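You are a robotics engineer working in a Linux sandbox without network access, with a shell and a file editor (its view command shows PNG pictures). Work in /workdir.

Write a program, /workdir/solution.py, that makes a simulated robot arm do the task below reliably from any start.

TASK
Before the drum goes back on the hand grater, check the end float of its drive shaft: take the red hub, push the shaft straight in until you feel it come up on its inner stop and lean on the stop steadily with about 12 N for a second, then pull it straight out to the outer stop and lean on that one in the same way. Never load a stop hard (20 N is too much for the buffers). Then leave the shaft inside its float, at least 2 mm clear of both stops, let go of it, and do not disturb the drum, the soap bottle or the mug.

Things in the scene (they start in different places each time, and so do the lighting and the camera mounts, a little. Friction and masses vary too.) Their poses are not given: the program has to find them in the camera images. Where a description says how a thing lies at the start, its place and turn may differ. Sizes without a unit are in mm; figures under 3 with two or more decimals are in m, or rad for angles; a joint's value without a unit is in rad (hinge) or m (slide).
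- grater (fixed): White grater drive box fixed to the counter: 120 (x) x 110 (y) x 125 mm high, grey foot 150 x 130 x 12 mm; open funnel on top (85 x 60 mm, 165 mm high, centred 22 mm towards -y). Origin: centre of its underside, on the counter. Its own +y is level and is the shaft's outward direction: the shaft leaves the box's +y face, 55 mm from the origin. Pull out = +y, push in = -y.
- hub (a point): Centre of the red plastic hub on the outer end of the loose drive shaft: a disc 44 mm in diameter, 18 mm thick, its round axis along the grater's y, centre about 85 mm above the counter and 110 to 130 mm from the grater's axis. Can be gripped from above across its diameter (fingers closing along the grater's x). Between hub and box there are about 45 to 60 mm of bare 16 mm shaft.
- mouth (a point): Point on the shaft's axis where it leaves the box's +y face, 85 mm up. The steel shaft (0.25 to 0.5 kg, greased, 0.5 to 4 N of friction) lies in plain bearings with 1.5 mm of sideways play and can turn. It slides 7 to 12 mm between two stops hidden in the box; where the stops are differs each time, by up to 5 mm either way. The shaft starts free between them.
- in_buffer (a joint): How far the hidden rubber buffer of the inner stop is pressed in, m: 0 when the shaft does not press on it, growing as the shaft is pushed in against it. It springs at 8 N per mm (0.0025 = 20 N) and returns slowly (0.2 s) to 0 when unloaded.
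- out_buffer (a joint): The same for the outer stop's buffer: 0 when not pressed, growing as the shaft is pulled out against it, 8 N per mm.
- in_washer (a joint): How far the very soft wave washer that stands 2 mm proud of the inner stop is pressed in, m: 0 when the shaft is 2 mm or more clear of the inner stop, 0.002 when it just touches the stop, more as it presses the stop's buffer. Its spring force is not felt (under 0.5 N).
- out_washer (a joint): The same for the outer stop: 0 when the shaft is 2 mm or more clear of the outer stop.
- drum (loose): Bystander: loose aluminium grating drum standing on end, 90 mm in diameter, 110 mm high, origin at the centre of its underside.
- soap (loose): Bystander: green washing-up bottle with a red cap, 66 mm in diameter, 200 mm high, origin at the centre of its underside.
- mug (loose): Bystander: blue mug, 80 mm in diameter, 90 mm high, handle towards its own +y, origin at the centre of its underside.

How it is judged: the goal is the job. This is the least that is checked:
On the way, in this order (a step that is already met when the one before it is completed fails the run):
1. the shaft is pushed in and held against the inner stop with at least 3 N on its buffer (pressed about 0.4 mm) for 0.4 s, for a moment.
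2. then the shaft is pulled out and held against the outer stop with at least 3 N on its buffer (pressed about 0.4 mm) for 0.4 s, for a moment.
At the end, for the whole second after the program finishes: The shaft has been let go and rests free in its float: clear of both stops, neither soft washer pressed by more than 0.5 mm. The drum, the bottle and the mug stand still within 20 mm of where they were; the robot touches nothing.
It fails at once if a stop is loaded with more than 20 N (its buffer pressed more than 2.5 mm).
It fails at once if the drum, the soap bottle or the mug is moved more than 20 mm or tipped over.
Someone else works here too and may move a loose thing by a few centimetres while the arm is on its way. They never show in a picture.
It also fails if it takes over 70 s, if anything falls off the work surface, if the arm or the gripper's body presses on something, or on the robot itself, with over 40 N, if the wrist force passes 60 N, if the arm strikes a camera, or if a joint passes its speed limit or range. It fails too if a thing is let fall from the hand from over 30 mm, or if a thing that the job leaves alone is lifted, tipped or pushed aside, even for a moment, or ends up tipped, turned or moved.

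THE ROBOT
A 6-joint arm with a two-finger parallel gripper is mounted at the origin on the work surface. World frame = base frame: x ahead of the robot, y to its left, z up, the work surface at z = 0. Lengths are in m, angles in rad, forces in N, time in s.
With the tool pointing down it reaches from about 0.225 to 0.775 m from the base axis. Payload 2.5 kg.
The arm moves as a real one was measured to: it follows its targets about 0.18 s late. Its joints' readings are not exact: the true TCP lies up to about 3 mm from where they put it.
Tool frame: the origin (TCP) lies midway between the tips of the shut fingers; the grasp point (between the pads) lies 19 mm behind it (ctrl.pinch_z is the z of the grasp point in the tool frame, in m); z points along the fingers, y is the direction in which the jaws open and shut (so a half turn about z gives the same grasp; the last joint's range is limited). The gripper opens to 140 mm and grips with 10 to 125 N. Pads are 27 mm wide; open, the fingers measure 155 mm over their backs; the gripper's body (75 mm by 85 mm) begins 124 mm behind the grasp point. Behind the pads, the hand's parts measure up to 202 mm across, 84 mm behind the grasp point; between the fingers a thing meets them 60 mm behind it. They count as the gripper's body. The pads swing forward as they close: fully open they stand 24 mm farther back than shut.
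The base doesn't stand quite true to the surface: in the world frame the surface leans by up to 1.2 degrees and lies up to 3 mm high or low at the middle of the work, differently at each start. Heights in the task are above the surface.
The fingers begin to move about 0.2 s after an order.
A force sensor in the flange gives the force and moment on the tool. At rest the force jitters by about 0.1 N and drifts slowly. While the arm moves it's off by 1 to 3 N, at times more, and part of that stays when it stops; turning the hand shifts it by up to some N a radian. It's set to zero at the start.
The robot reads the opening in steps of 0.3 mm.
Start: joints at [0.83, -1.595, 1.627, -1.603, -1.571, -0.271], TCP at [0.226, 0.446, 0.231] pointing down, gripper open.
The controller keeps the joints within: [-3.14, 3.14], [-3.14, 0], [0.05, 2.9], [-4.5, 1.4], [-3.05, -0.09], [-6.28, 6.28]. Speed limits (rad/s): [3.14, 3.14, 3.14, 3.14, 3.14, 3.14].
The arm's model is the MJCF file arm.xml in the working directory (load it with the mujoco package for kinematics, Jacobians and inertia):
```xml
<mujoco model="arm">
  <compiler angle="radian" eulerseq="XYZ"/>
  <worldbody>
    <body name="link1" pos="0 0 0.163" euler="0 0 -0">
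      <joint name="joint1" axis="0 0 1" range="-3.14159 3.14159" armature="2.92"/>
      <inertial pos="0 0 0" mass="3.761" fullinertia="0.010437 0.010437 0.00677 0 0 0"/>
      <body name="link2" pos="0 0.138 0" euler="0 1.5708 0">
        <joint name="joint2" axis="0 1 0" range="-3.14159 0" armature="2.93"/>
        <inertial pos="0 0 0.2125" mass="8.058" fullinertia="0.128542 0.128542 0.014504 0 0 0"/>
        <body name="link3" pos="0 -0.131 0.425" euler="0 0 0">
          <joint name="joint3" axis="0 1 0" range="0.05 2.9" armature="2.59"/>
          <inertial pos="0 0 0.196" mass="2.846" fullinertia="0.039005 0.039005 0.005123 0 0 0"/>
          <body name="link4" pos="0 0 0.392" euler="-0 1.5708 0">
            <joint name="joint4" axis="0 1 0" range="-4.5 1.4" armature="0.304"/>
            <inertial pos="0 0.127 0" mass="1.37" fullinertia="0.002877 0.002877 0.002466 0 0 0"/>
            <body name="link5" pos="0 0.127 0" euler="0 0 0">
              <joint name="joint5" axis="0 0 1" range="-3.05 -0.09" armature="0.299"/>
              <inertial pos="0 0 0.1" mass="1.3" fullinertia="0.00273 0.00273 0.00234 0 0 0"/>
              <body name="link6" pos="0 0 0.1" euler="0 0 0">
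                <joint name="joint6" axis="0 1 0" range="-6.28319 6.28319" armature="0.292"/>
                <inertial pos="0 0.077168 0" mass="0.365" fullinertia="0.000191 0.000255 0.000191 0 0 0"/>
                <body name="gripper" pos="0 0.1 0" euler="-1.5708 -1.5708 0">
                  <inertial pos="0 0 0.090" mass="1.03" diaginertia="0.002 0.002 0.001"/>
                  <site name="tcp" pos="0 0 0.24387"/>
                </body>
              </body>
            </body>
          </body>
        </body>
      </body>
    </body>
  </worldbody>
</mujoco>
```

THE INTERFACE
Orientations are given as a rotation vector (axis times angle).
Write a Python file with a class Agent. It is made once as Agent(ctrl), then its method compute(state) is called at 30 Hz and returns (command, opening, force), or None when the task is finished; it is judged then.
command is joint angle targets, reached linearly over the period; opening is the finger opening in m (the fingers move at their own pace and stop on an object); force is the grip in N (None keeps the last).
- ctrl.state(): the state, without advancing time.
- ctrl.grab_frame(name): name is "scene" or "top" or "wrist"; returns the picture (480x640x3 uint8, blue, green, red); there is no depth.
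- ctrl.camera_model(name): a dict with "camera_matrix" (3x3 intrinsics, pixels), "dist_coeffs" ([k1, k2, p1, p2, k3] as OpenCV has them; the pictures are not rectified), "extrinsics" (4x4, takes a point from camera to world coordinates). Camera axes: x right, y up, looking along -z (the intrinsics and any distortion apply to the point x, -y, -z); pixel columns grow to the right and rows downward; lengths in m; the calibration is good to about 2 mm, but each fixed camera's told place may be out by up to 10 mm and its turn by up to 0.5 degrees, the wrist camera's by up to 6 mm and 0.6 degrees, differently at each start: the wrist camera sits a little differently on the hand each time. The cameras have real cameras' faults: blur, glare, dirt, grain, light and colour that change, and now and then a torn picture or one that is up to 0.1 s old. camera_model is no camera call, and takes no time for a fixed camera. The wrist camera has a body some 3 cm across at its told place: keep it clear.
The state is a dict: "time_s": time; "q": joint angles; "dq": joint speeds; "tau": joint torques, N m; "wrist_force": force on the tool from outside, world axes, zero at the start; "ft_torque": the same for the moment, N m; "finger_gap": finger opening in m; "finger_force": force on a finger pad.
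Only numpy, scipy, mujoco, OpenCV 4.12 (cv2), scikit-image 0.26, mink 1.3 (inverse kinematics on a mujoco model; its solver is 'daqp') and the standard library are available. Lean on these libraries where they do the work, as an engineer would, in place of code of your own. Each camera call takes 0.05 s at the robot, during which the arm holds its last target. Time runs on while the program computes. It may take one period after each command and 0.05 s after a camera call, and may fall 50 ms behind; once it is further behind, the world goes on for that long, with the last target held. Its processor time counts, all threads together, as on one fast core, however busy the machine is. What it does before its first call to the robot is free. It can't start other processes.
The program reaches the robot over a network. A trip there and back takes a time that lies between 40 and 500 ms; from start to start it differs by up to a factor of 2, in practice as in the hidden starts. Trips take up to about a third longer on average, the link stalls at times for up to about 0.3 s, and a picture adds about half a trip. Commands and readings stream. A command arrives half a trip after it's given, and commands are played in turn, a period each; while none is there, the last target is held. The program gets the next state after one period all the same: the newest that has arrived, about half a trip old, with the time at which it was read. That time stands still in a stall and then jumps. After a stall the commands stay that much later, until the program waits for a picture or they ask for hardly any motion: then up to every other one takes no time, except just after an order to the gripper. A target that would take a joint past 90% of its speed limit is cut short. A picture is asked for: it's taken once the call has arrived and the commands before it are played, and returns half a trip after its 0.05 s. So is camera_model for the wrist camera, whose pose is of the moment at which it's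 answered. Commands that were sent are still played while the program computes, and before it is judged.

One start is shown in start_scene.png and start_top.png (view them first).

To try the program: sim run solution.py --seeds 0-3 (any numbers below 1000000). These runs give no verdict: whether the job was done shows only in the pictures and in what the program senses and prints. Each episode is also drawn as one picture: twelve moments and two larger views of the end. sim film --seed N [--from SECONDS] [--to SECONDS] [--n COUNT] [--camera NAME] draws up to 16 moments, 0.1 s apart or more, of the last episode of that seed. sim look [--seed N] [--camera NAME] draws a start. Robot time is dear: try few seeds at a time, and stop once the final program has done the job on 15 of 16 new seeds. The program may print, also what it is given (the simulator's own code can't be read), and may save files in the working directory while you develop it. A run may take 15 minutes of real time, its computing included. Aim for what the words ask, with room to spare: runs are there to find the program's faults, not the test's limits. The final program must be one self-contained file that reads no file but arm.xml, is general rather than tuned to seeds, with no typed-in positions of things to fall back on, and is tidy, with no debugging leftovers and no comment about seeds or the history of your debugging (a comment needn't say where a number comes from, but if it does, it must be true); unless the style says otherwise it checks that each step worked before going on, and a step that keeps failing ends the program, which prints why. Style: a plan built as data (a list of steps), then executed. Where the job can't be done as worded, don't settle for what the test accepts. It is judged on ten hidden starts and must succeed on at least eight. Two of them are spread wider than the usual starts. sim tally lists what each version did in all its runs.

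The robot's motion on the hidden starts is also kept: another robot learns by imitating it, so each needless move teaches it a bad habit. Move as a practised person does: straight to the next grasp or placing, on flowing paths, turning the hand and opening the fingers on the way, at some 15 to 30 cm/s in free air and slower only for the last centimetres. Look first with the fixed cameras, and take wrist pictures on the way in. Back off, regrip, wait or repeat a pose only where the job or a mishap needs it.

View /workdir/start_scene.png

View /workdir/start_top.png

```bash
cd /workdir; ls -la; sim --help; sim run --help; sim look --help; sim film --help; nproc
```

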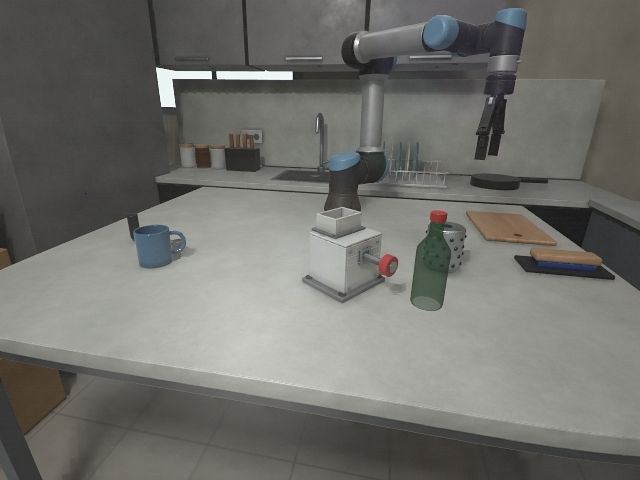

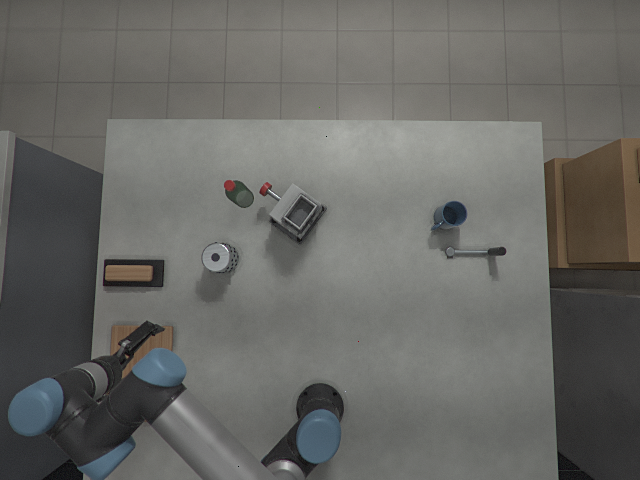

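```text
total 744
drwxr-xr-x  3 agent agent   4096 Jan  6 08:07 .
drwxr-xr-x 23 root  root    4096 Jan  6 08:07 ..
-rw-r--r--  1 agent agent   1910 Jan  1  1970 arm.xml
drwxr-xr-x  2 agent agent   4096 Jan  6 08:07 pics
-rw-r--r--  1 agent agent 343165 Jan  1  1970 start_scene.png
-rw-r--r--  1 agent agent 401019 Jan  1  1970 start_top.png
usage: sim [-h] {run,look,film,tally} ...

positional arguments:
  {run,look,film,tally}

options:
  -h, --help            show this help message and exit
usage: sim run [-h] [--seeds SEEDS] [--film] program

positional arguments:
  program

options:
  -h, --help     show this help message and exit
  --seeds SEEDS
  --film
usage: sim look [-h] [--seed SEED] [--camera CAMERA]

options:
  -h, --help       show this help message and exit
  --seed SEED
  --camera CAMERA
usage: sim film [-h] [--seed SEED] [--from START] [--to STOP] [--n N]
                [--camera CAMERA]

options:
  -h, --help       show this help message and exit
  --seed SEED
  --from START
  --to STOP
  --n N
  --camera CAMERA
4
```

```bash
cd /workdir; for s in 0 1 2 3 4 5 6 7; do sim look --seed $s --camera top;  done; sim look --seed 0 --camera wrist; sim look --seed 1; ls pics; cat arm.xml | head -5
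```

```text
picture: /workdir/pics/look_1.png
picture: /workdir/pics/look_2.png
picture: /workdir/pics/look_3.png
picture: /workdir/pics/look_4.png
picture: /workdir/pics/look_5.png
picture: /workdir/pics/look_6.png
picture: /workdir/pics/look_7.png
picture: /workdir/pics/look_8.png
picture: /workdir/pics/look_9.png
picture: /workdir/pics/look_10.png
look_1.png
look_10.png
look_2.png
look_3.png
look_4.png
look_5.png
look_6.png
look_7.png
look_8.png
look_9.png
<mujoco model="arm">
  <compiler angle="radian" eulerseq="XYZ"/>
  <worldbody>
    <body name="link1" pos="0 0 0.163" euler="0 0 -0">
      <joint name="joint1" axis="0 0 1" range="-3.14159 3.14159" armature="2.92"/>
```

```bash
cd /workdir; python3 -c "
import cv2,numpy as np
im=[cv2.imread(f'pics/look_{i}.png') for i in range(1,11)]
print([i.shape for i in im])
cv2.imwrite('m.png',np.vstack([np.hstack(im[i:i+3]) for i in (0,3,6)]))
"
```

View /workdir/m.png

```text
[(480, 640, 3), (480, 640, 3), (480, 640, 3), (480, 640, 3), (480, 640, 3), (480, 640, 3), (480, 640, 3), (480, 640, 3), (480, 640, 3), (480, 640, 3)]
```

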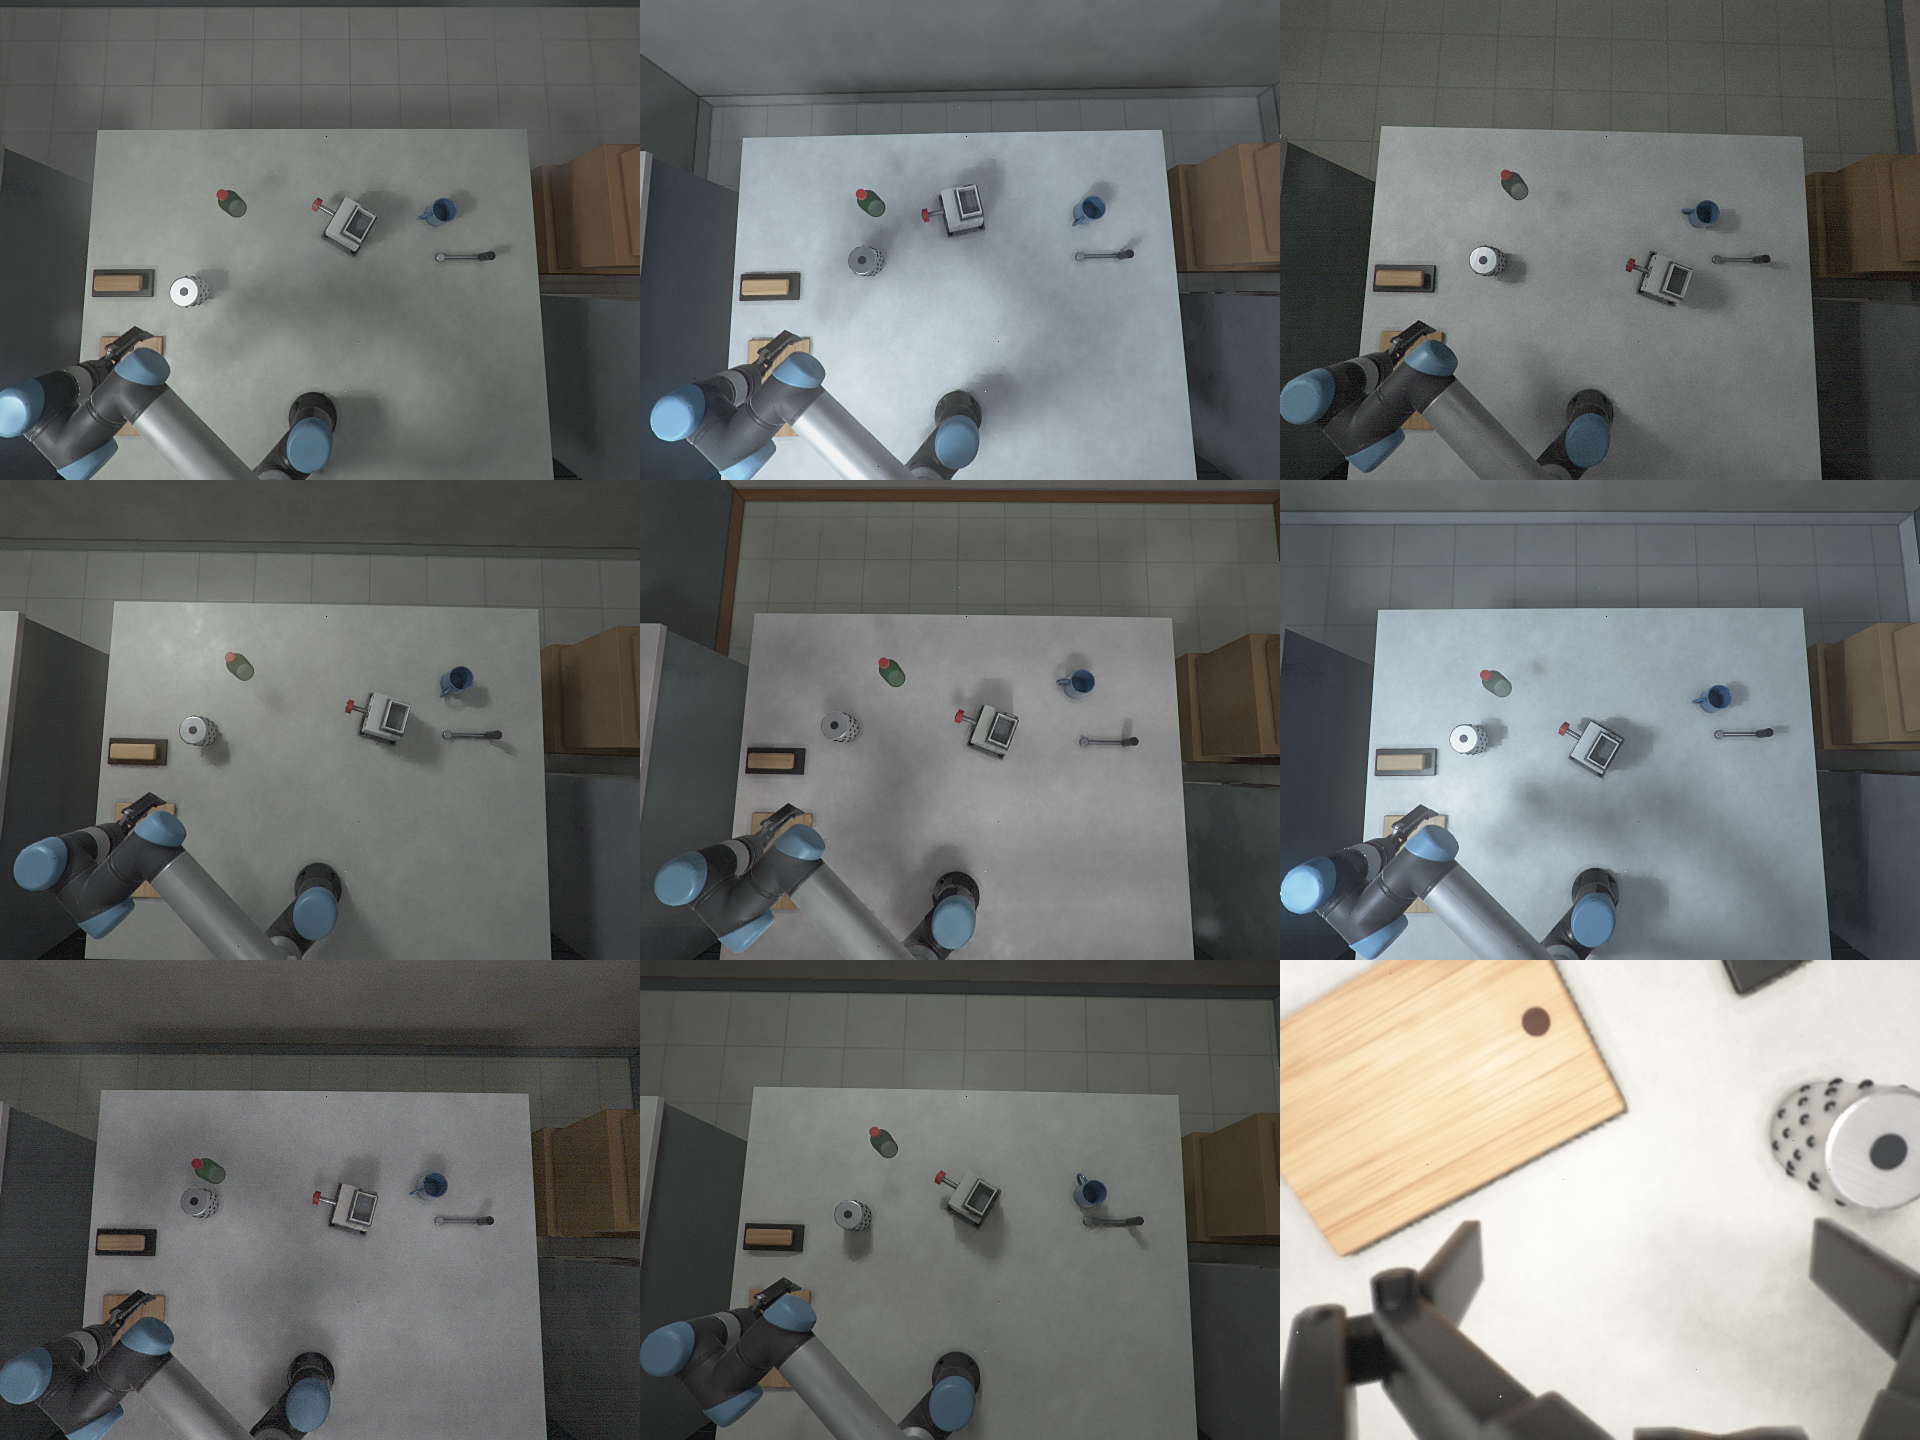

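```bash
cd /workdir; mkdir -p data; cat > probe.py <<'E'
import numpy as np, pickle, time, os
class Agent:
    def __init__(s,ctrl):
        s.c=ctrl
        d={'st':ctrl.state()}
        for n in ('top','scene','wrist'):
            d[n]=ctrl.grab_frame(n); d[n+'_m']=ctrl.camera_model(n); print(n,ctrl.state()['time_s'])
        k=len(os.listdir('data'))
        pickle.dump(d,open(f'data/p{k}.pkl','wb'))
        np.set_printoptions(precision=4,suppress=True)
        if k==0: print(d['st'],[d[n+'_m'] for n in ('top','scene','wrist')],ctrl.pinch_z,[a for a in dir(ctrl) if a[0]!='_'])
    def compute(s,st): return None
E
sim run probe.py --seeds 0-3; ls data
```

```text
seed 0: ran (1.9 s)
  peaks (forces smoothed over 0.04 s; joint_speed as a share of its limit): {'wrist_N': 0.02, 'joint_speed': 0.0}
  printed:
    top 0.1333
    scene 0.3
    wrist 0.5583
seed 1: ran (1.75 s)
  peaks (forces smoothed over 0.04 s; joint_speed as a share of its limit): {'wrist_N': 0.02, 'joint_speed': 0.0}
  printed:
    top 0.1083
    scene 0.2333
    wrist 0.425
seed 2: ran (1.77 s)
  peaks (forces smoothed over 0.04 s; joint_speed as a share of its limit): {'wrist_N': 0.02, 'joint_speed': 0.0}
  printed:
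    top 0.1083
    scene 0.25
    wrist 0.4417
seed 3: ran (1.89 s)
  peaks (forces smoothed over 0.04 s; joint_speed as a share of its limit): {'wrist_N': 0.02, 'joint_speed': 0.0}
  printed:
    top 0.1417
    scene 0.3083
    wrist 0.5583
    {'time_s': 0.0, 'q': array([ 0.8297, -1.5945,  1.6272, -1.6035, -1.5708, -0.2713]), 'dq': array([-0.0005,  0.0007, -0.0003,  0.0009, -0.0002, -0.0009]), 'tau': array([  0.5225, -23.4299, -23.6618,  -2.6016,   0.0256,  -0.0012]), 'wrist_force': array([0., 0., 0.]), 'ft_torque': array([-0.011 ,  0.0017,  0.0084]), 'finger_force': 0.0, 'finger_gap': 0.139992} [{'camera_matrix': array([[366.18,   0.  , 321.49],
           [  0.  , 366.23, 235.12],
           [  0.  ,   0.  ,   1.  ]]), 'dist_coeffs': array([-0.033 ,  0.0374,  0.0003, -0.0001, -0.013 ]), 'extrinsics': array([[ 0.0236,  0.9928, -0.1171,  0.412 ],
           [-0.9997,  0.0222, -0.0136, -0.0227],
           [-0.0109,  0.1174,  0.993 ,  1.2348],
           [ 0.    ,  0.    ,  0.    ,  1.    ]])}, {'camera_matrix': array([[339.25,   0.  , 316.53],
           [  0.  , 338.33, 232.51],
           [  0.  ,   0.  ,   1.  ]]), 'dist_coeffs': array([ 0.057, -0.05 ,  0.   ,  0.   ,  0.   ]), 'extrinsics': array([[-0.2184, -0.3871,  0.8958,  1.3495],
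           [ 0.9758, -0.0797,  0.2035,  0.1504],
           [-0.0073,  0.9186,  0.3952,  0.4034],
           [ 0.    ,  0.    ,  0.    ,  1.    ]])}, {'camera_matrix': array([[493.69,   0.  , 316.42],
           [  0.  , 493.69, 217.2 ],
           [  0.  ,   0.  ,   1.  ]]), 'dist_coeffs': array([0., 0., 0., 0., 0.]), 'extrinsics': array([[ 0.8922,  0.4412,  0.0967,  0.2411],
           [-0.4516,  0.8714,  0.1916,  0.5187],
           [ 0.0003, -0.2146,  0.9767,  0.4552],
           [ 0.    ,  0.    ,  0.    ,  1.    ]])}] -0.0188 ['Unreachable', 'camera_model', 'grab_frame', 'pinch_z', 'state']
4 run
p0.pkl
p1.pkl
p2.pkl
p3.pkl
```

```bash
cd /workdir; cat > a.py <<'E'
import numpy as np,pickle,mujoco,cv2
np.set_printoptions(precision=4,suppress=True)
m=mujoco.MjModel.from_xml_path('arm.xml');d=mujoco.MjData(m)
t=[]
for k in range(4):
    D=pickle.load(open(f'data/p{k}.pkl','rb'))
    d.qpos[:]=D['st']['q'];mujoco.mj_kinematics(m,d)
    T=np.eye(4);T[:3,:3]=d.site_xmat[0].reshape(3,3);T[:3,3]=d.site_xpos[0]
    if k==0:print(T)
    print(np.linalg.inv(T)@D['wrist_m']['extrinsics'])
    print(D['top_m']['extrinsics'][:3,3],D['scene_m']['extrinsics'][:3,3],D['wrist_m']['camera_matrix'].ravel())
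    t.append(np.vstack([cv2.resize(D['top'][140:340,200:460],None,fx=2,fy=2,interpolation=cv2.INTER_CUBIC),cv2.resize(D['scene'][150:350,200:460],None,fx=2,fy=2,interpolation=cv2.INTER_CUBIC)]))
cv2.imwrite('m.png',np.hstack(t))
E
python3 a.py
```

View /workdir/m.png

```text
[[ 0.4527  0.8917 -0.      0.2263]
 [ 0.8917 -0.4527  0.      0.4458]
 [ 0.     -0.     -1.      0.2312]
 [ 0.      0.      0.      1.    ]]
[[ 0.0012  0.9767  0.2146  0.0717]
 [ 1.     -0.0011 -0.0005 -0.0198]
 [-0.0003  0.2146 -0.9767 -0.224 ]
 [ 0.      0.      0.      1.    ]]
[ 0.412  -0.0227  1.2348] [1.3495 0.1504 0.4034] [493.69   0.   316.42   0.   493.69 217.2    0.     0.     1.  ]
[[ 0.0012  0.9767  0.2146  0.0717]
 [ 1.     -0.0011 -0.0005 -0.0198]
 [-0.0003  0.2146 -0.9767 -0.224 ]
 [ 0.      0.      0.      1.    ]]
[ 0.4285 -0.013   1.2329] [1.3497 0.1357 0.3517] [493.69   0.   316.42   0.   493.69 217.2    0.     0.     1.  ]
[[ 0.0012  0.9767  0.2146  0.0717]
 [ 1.     -0.0011 -0.0005 -0.0198]
 [-0.0003  0.2146 -0.9767 -0.224 ]
 [ 0.      0.      0.      1.    ]]
[ 0.4185 -0.0171  1.2411] [1.3549 0.1632 0.3913] [493.69   0.   316.42   0.   493.69 217.2    0.     0.     1.  ]
[[ 0.0012  0.9767  0.2146  0.0717]
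 [ 1.     -0.0011 -0.0005 -0.0198]
 [-0.0003  0.2146 -0.9767 -0.224 ]
 [ 0.      0.      0.      1.    ]]
[ 0.4319 -0.0397  1.2147] [1.339  0.1532 0.41  ] [493.69   0.   316.42   0.   493.69 217.2    0.     0.     1.  ]
```

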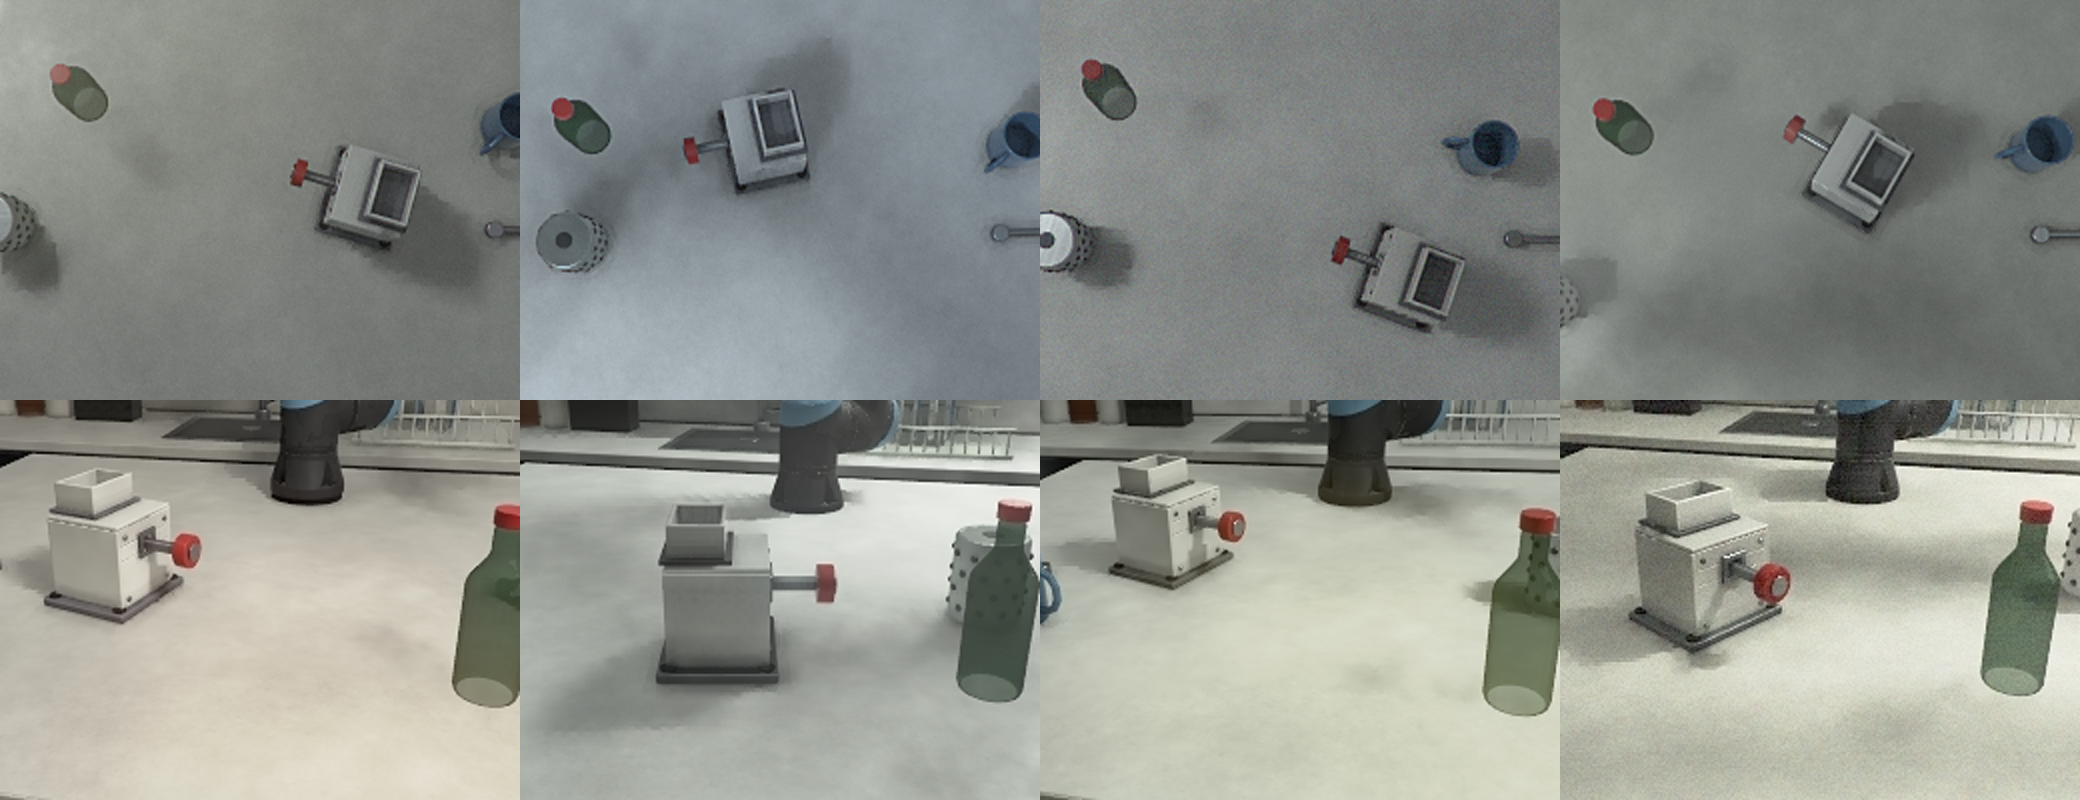

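```bash
cd /workdir; cat > vis.py <<'E'
import cv2
import mujoco
import numpy as np
from scipy import ndimage, optimize
from scipy.spatial.transform import Rotation

HUB_RADIUS, HUB_THICKNESS, HUB_HEIGHT = 0.022, 0.018, 0.085
HUB_REACH = 0.120
SHAFT_RADIUS = 0.008
BOX_HALF, BOX_HEIGHT = (0.060, 0.055), 0.125
FUNNEL_HALF, FUNNEL_HEIGHT, FUNNEL_Y = (0.0425, 0.030), 0.165, -0.022
UP = np.array([0.0, 0.0, 1.0])


class View:
    """A picture together with the model of the camera that took it."""

    def __init__(self, image, model, pose=None):
        self.image = image
        self.matrix = np.asarray(model["camera_matrix"], float)
        self.distortion = np.asarray(model["dist_coeffs"], float)
        pose = np.asarray(model["extrinsics"] if pose is None else pose, float)
        self.axes = pose[:3, :3] * [1, -1, -1]
        self.origin = pose[:3, 3].copy()

    def project(self, points):
        local = (np.asarray(points) - self.origin) @ self.axes
        x, y = local[..., 0] / local[..., 2], local[..., 1] / local[..., 2]
        k1, k2, p1, p2, k3 = self.distortion
        r2 = x * x + y * y
        radial = 1 + r2 * (k1 + r2 * (k2 + r2 * k3))
        bent = np.stack([x * radial + 2 * p1 * x * y + p2 * (r2 + 2 * x * x),
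                         y * radial + 2 * p2 * x * y + p1 * (r2 + 2 * y * y)], -1)
        return bent * np.diag(self.matrix)[:2] + self.matrix[:2, 2]

    def at_height(self, pixel, z):
        xy = cv2.undistortPoints(np.array([[pixel]], float), self.matrix, self.distortion).ravel()
        ray = self.axes @ [*xy, 1.0]
        return self.origin + ray * (z - self.origin[2]) / ray[2]

    def redness(self):
        b, g, r = cv2.split(cv2.GaussianBlur(self.image, (0, 0), 0.8).astype(np.float32))
        return (r - np.maximum(g, b) - np.abs(g - b)) / (r + 20)

    def red_blobs(self):
        _, _, stats, centres = cv2.connectedComponentsWithStats((self.redness() > 0.18).astype(np.uint8))
        return [(c, s[cv2.CC_STAT_AREA]) for c, s in zip(centres[1:], stats[1:]) if s[cv2.CC_STAT_AREA] >= 20]
E
cat > a.py <<'E'
from vis import *
import pickle
np.set_printoptions(precision=4,suppress=True)
t=[]
for k in range(4):
    D=pickle.load(open(f'data/p{k}.pkl','rb'))
    for n in('top','scene'):
        v=View(D[n],D[n+'_m']);r=v.redness()
        print(k,n,[(c.round(),a,v.at_height(c,.085),round(float(r[int(c[1]),int(c[0])]),2)) for c,a in v.red_blobs()])
    v=View(D['top'],D['top_m'])
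    t.append(np.clip(v.redness()*500,0,255))
cv2.imwrite('m.png',np.vstack([np.hstack(t[:2]),np.hstack(t[2:])]))
E
python3 a.py
```

View /workdir/m.png

```text
0 top [(array([230., 176.]), np.int32(55), array([0.7322, 0.2949, 0.085 ]), 0.21), (array([349., 226.]), np.int32(71), array([ 0.5795, -0.0943,  0.085 ]), 0.4)]
0 scene [(array([580., 213.]), np.int32(583), array([0.3614, 0.6409, 0.085 ]), 0.22), (array([456., 208.]), np.int32(198), array([0.3791, 0.3301, 0.085 ]), 0.58), (array([292., 225.]), np.int32(191), array([ 0.5905, -0.0856,  0.085 ]), 0.53), (array([542., 246.]), np.int32(33), array([0.6012, 0.4714, 0.085 ]), 0.24)]
1 top [(array([221., 194.]), np.int32(91), array([0.7002, 0.308 , 0.085 ]), 0.48), (array([285., 215.]), np.int32(65), array([0.6274, 0.1026, 0.085 ]), 0.4)]
1 scene [(array([447., 206.]), np.int32(95), array([0.2989, 0.3386, 0.085 ]), 0.31), (array([353., 241.]), np.int32(122), array([0.6535, 0.0876, 0.085 ]), 0.34)]
2 top [(array([226., 175.]), np.int32(82), array([0.7673, 0.2854, 0.085 ]), 0.38), (array([350., 265.]), np.int32(75), array([ 0.4792, -0.1204,  0.085 ]), 0.41)]
2 scene [(array([449., 210.]), np.int32(165), array([0.3782, 0.3104, 0.085 ]), 0.39), (array([294., 212.]), np.int32(107), array([ 0.4885, -0.1122,  0.085 ]), 0.36)]
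3 top [(array([221., 194.]), np.int32(94), array([0.7052, 0.2856, 0.085 ]), 0.42), (array([316., 204.]), np.int32(73), array([ 0.6702, -0.0151,  0.085 ]), 0.38)]
3 scene [(array([438., 205.]), np.int32(135), array([0.2546, 0.3072, 0.085 ]), 0.43), (array([304., 240.]), np.int32(216), array([ 0.6298, -0.0301,  0.085 ]), 0.42)]
[ WARN:0@0.527] global loadsave.cpp:1063 imwrite_ Unsupported depth image for selected encoder is fallbacked to CV_8U.
```

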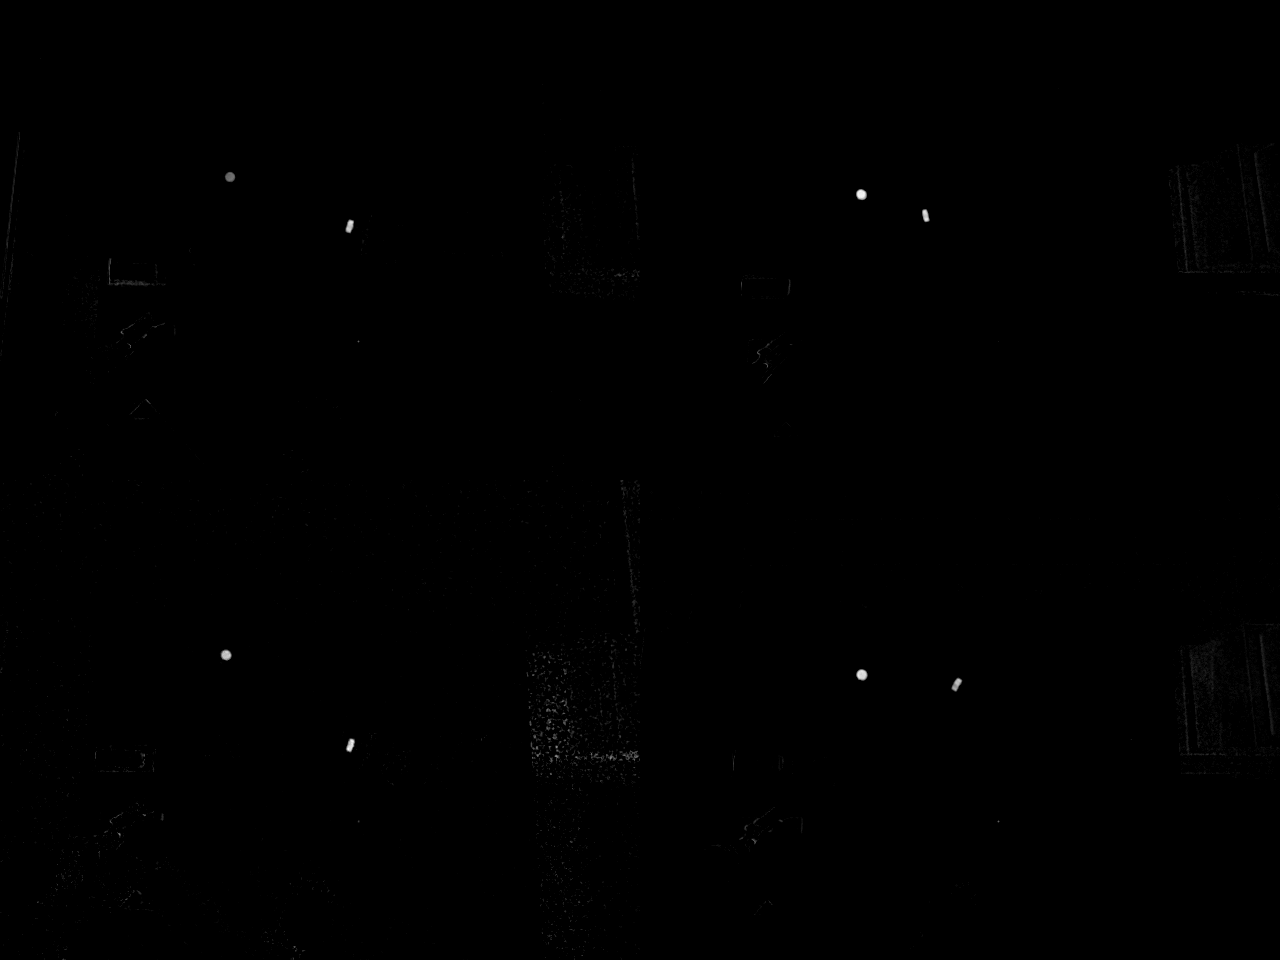

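```bash
cd /workdir; cat >> vis.py <<'E'


def rectangle(half, z, y=0.0):
    corners = [(sx * half[0], y + sy * half[1], z) for sx, sy in ((1, 1), (-1, 1), (-1, -1), (1, -1))]
    return list(zip(corners, corners[1:] + corners[:1]))


def sample_edges(edges, spacing):
    points, tangents = [], []
    for a, b in np.array(edges, float):
        length = np.linalg.norm(b - a)
        count = max(2, round(length / spacing))
        points += [a + (b - a) * (i + 0.5) / count for i in range(count)]
        tangents += [(b - a) / length] * count
    return np.array(points), np.array(tangents)

SHAFT_EDGES = [((s * SHAFT_RADIUS, 0.070, HUB_HEIGHT), (s * SHAFT_RADIUS, 0.100, HUB_HEIGHT)) for s in (-1, 1)]
EDGES = rectangle(BOX_HALF, BOX_HEIGHT) + rectangle(FUNNEL_HALF, FUNNEL_HEIGHT, FUNNEL_Y) + SHAFT_EDGES

def place(points, poses):
    x, y, yaw = (np.asarray(poses, float)[..., i, None] for i in range(3))
    c, s = np.cos(yaw), np.sin(yaw)
    return np.stack(np.broadcast_arrays(x + c * points[:, 0] - s * points[:, 1], y + s * points[:, 0] + c * points[:, 1], points[:, 2]), -1)

class EdgeMatcher:
    def __init__(self, view, edges, spacing, blur):
        self.view = view
        self.points, self.tangents = sample_edges(edges, spacing)
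        grey = np.log(cv2.GaussianBlur(cv2.cvtColor(view.image, cv2.COLOR_BGR2GRAY).astype(np.float32), (0, 0), blur) + 20)
        self.gradient = [cv2.Sobel(grey, cv2.CV_32F, dx, 1 - dx, scale=blur / 8) for dx in (1, 0)]
    def score(self, poses):
        pixels = self.view.project(place(self.points, poses))
        along = self.view.project(place(self.points + 1e-3 * self.tangents, poses)) - pixels
        along /= np.linalg.norm(along, axis=-1, keepdims=True)
        gx, gy = (ndimage.map_coordinates(g, [pixels[..., 1], pixels[..., 0]], order=1) for g in self.gradient)
        across = np.abs(gx * along[..., 1] - gy * along[..., 0])
        skew = np.abs(gx * along[..., 0] + gy * along[..., 1])
        return np.mean((across - skew) / (np.hypot(gx, gy) + 0.04), -1)
E
cat > a.py <<'E'
from vis import *
import pickle,time
np.set_printoptions(precision=4,suppress=True)
t=[]
Ds=[pickle.load(open(f'data/p{k}.pkl','rb')) for k in range(4)]
Ds+=[dict(top=cv2.imread(f),top_m=Ds[0]['top_m']) for f in [f'pics/look_{i}.png' for i in range(5,9)]+['start_top.png']]
for D in Ds:
    v=View(D['top'],D['top_m']);M=EdgeMatcher(v,EDGES,.012,1.0)
    im=cv2.resize(v.image,None,fx=4,fy=4,interpolation=cv2.INTER_CUBIC);res=[]
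    for c,a in v.red_blobs():
        t0=time.process_time()
        h=v.at_height(c,.085)
        yaw,L=[g.ravel() for g in np.meshgrid(np.radians(np.arange(0,360,2)),np.arange(.104,.137,.004))]
        P=np.c_[h[0]+L*np.sin(yaw),h[1]-L*np.cos(yaw),yaw]
        s=M.score(P);i=s.argmax()
        far=np.abs((yaw-yaw[i]+np.pi)%(2*np.pi)-np.pi)>.15
        r=optimize.minimize(lambda p:-M.score(p),P[i],method='Nelder-Mead',options=dict(initial_simplex=P[i]+np.vstack([np.zeros(3),np.diag([.002,.002,.02])]),xatol=3e-4,fatol=1e-3))
        print(c.round(),s[i].round(2),s[far].max().round(2),P[i],L[i],r.x,-r.fun,time.process_time()-t0)
        res.append((r.fun,r.x))
    p=min(res,key=lambda a:a[0])[1]
    px=v.project(place(M.points,p))
    for u in px: cv2.circle(im,tuple(((u+.5)*4).astype(int)),1,(0,255,0),-1)
    c=(px.mean(0)*4).astype(int);t.append(im[c[1]-200:c[1]+200,c[0]-250:c[0]+200]);print()
cv2.imwrite('m.png',np.vstack([np.hstack(t[i:i+3]) for i in(0,3,6)]))
E
python3 a.py
```

View /workdir/m.png

```text
[230. 176.] 0.07 0.05 [0.8439 0.3027 1.6406] 0.112 [0.8413 0.3082 1.5623] 0.09670181841604239 0.0712100309999999
[349. 226.] 0.49 0.24 [ 0.5449 -0.2008  5.969 ] 0.112 [ 0.5463 -0.2022  5.9822] 0.525755033070261 0.06692935899999997

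[221. 194.] 0.09 0.07 [0.8278 0.2991 1.501 ] 0.128 [0.8265 0.2972 1.5412] 0.09539113902954506 0.06522204099999995
[285. 215.] 0.47 0.24 [ 0.6482 -0.0156  0.1745] 0.12000000000000001 [ 0.6486 -0.014   0.1867] 0.5239243727031724 0.06108050000000009

[226. 175.] 0.06 0.05 [0.8989 0.2762 1.501 ] 0.132 [0.9005 0.2748 1.4933] 0.07302512388947711 0.0690051009999999
[350. 265.] 0.44 0.21 [ 0.4409 -0.2256  5.9341] 0.112 [ 0.4393 -0.2259  5.9081] 0.4860637378217971 0.0673665750000001

[221. 194.] 0.07 0.05 [0.8365 0.2718 1.4661] 0.132 [0.8386 0.2727 1.4228] 0.0735739958253454 0.06257759400000018
[316. 204.] 0.51 0.27 [ 0.6082 -0.1225  5.7596] 0.12400000000000001 [ 0.6081 -0.1229  5.7563] 0.516859079916235 0.06855276200000016

[243. 182.] 0.03 0.03 [0.6682 0.1378 5.8992] 0.12000000000000001 [0.6677 0.1373 5.9097] 0.03889833957260481 0.06116597199999996
[319. 236.] 0.46 0.22 [ 0.5049 -0.1072  5.9341] 0.116 [ 0.5047 -0.1077  5.9309] 0.4748727563650957 0.06855458200000042

[205. 195.] 0.12 0.08 [0.5583 0.3673 4.7473] 0.112 [0.5589 0.3684 4.7527] 0.12896660357818615 0.062396286999999884
[283. 248.] 0.59 0.27 [0.4468 0.0072 5.7945] 0.12000000000000001 [0.4453 0.0065 5.7807] 0.6469784502372526 0.06626314099999986

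[197. 204.] 0.14 0.09 [0.5207 0.3665 4.9567] 0.12400000000000001 [0.5195 0.3671 4.9998] 0.1720803611080928 0.06957732599999966
[316. 238.] 0.54 0.22 [ 0.5105 -0.1066  6.0388] 0.12000000000000001 [ 0.5092 -0.1074  6.0481] 0.5388318597537595 0.06250925699999987

[234. 172.] 0.05 0.04 [0.8727 0.2855 1.6057] 0.12400000000000001 [0.8724 0.2857 1.5744] 0.05366446072654205 0.06583367600000001
[299. 217.] 0.49 0.22 [ 0.5431 -0.0422  5.7596] 0.12400000000000001 [ 0.5419 -0.0443  5.7542] 0.5410579337187879 0.064927709

[229. 185.] 0.07 0.06 [0.6519 0.1789 5.8643] 0.128 [0.6522 0.1804 5.8656] 0.07241376853553103 0.06558757700000006
[264. 188.] 0.48 0.19 [0.6206 0.0766 5.6549] 0.128 [0.6178 0.0758 5.6478] 0.5124630629182625 0.06653216999999989
```

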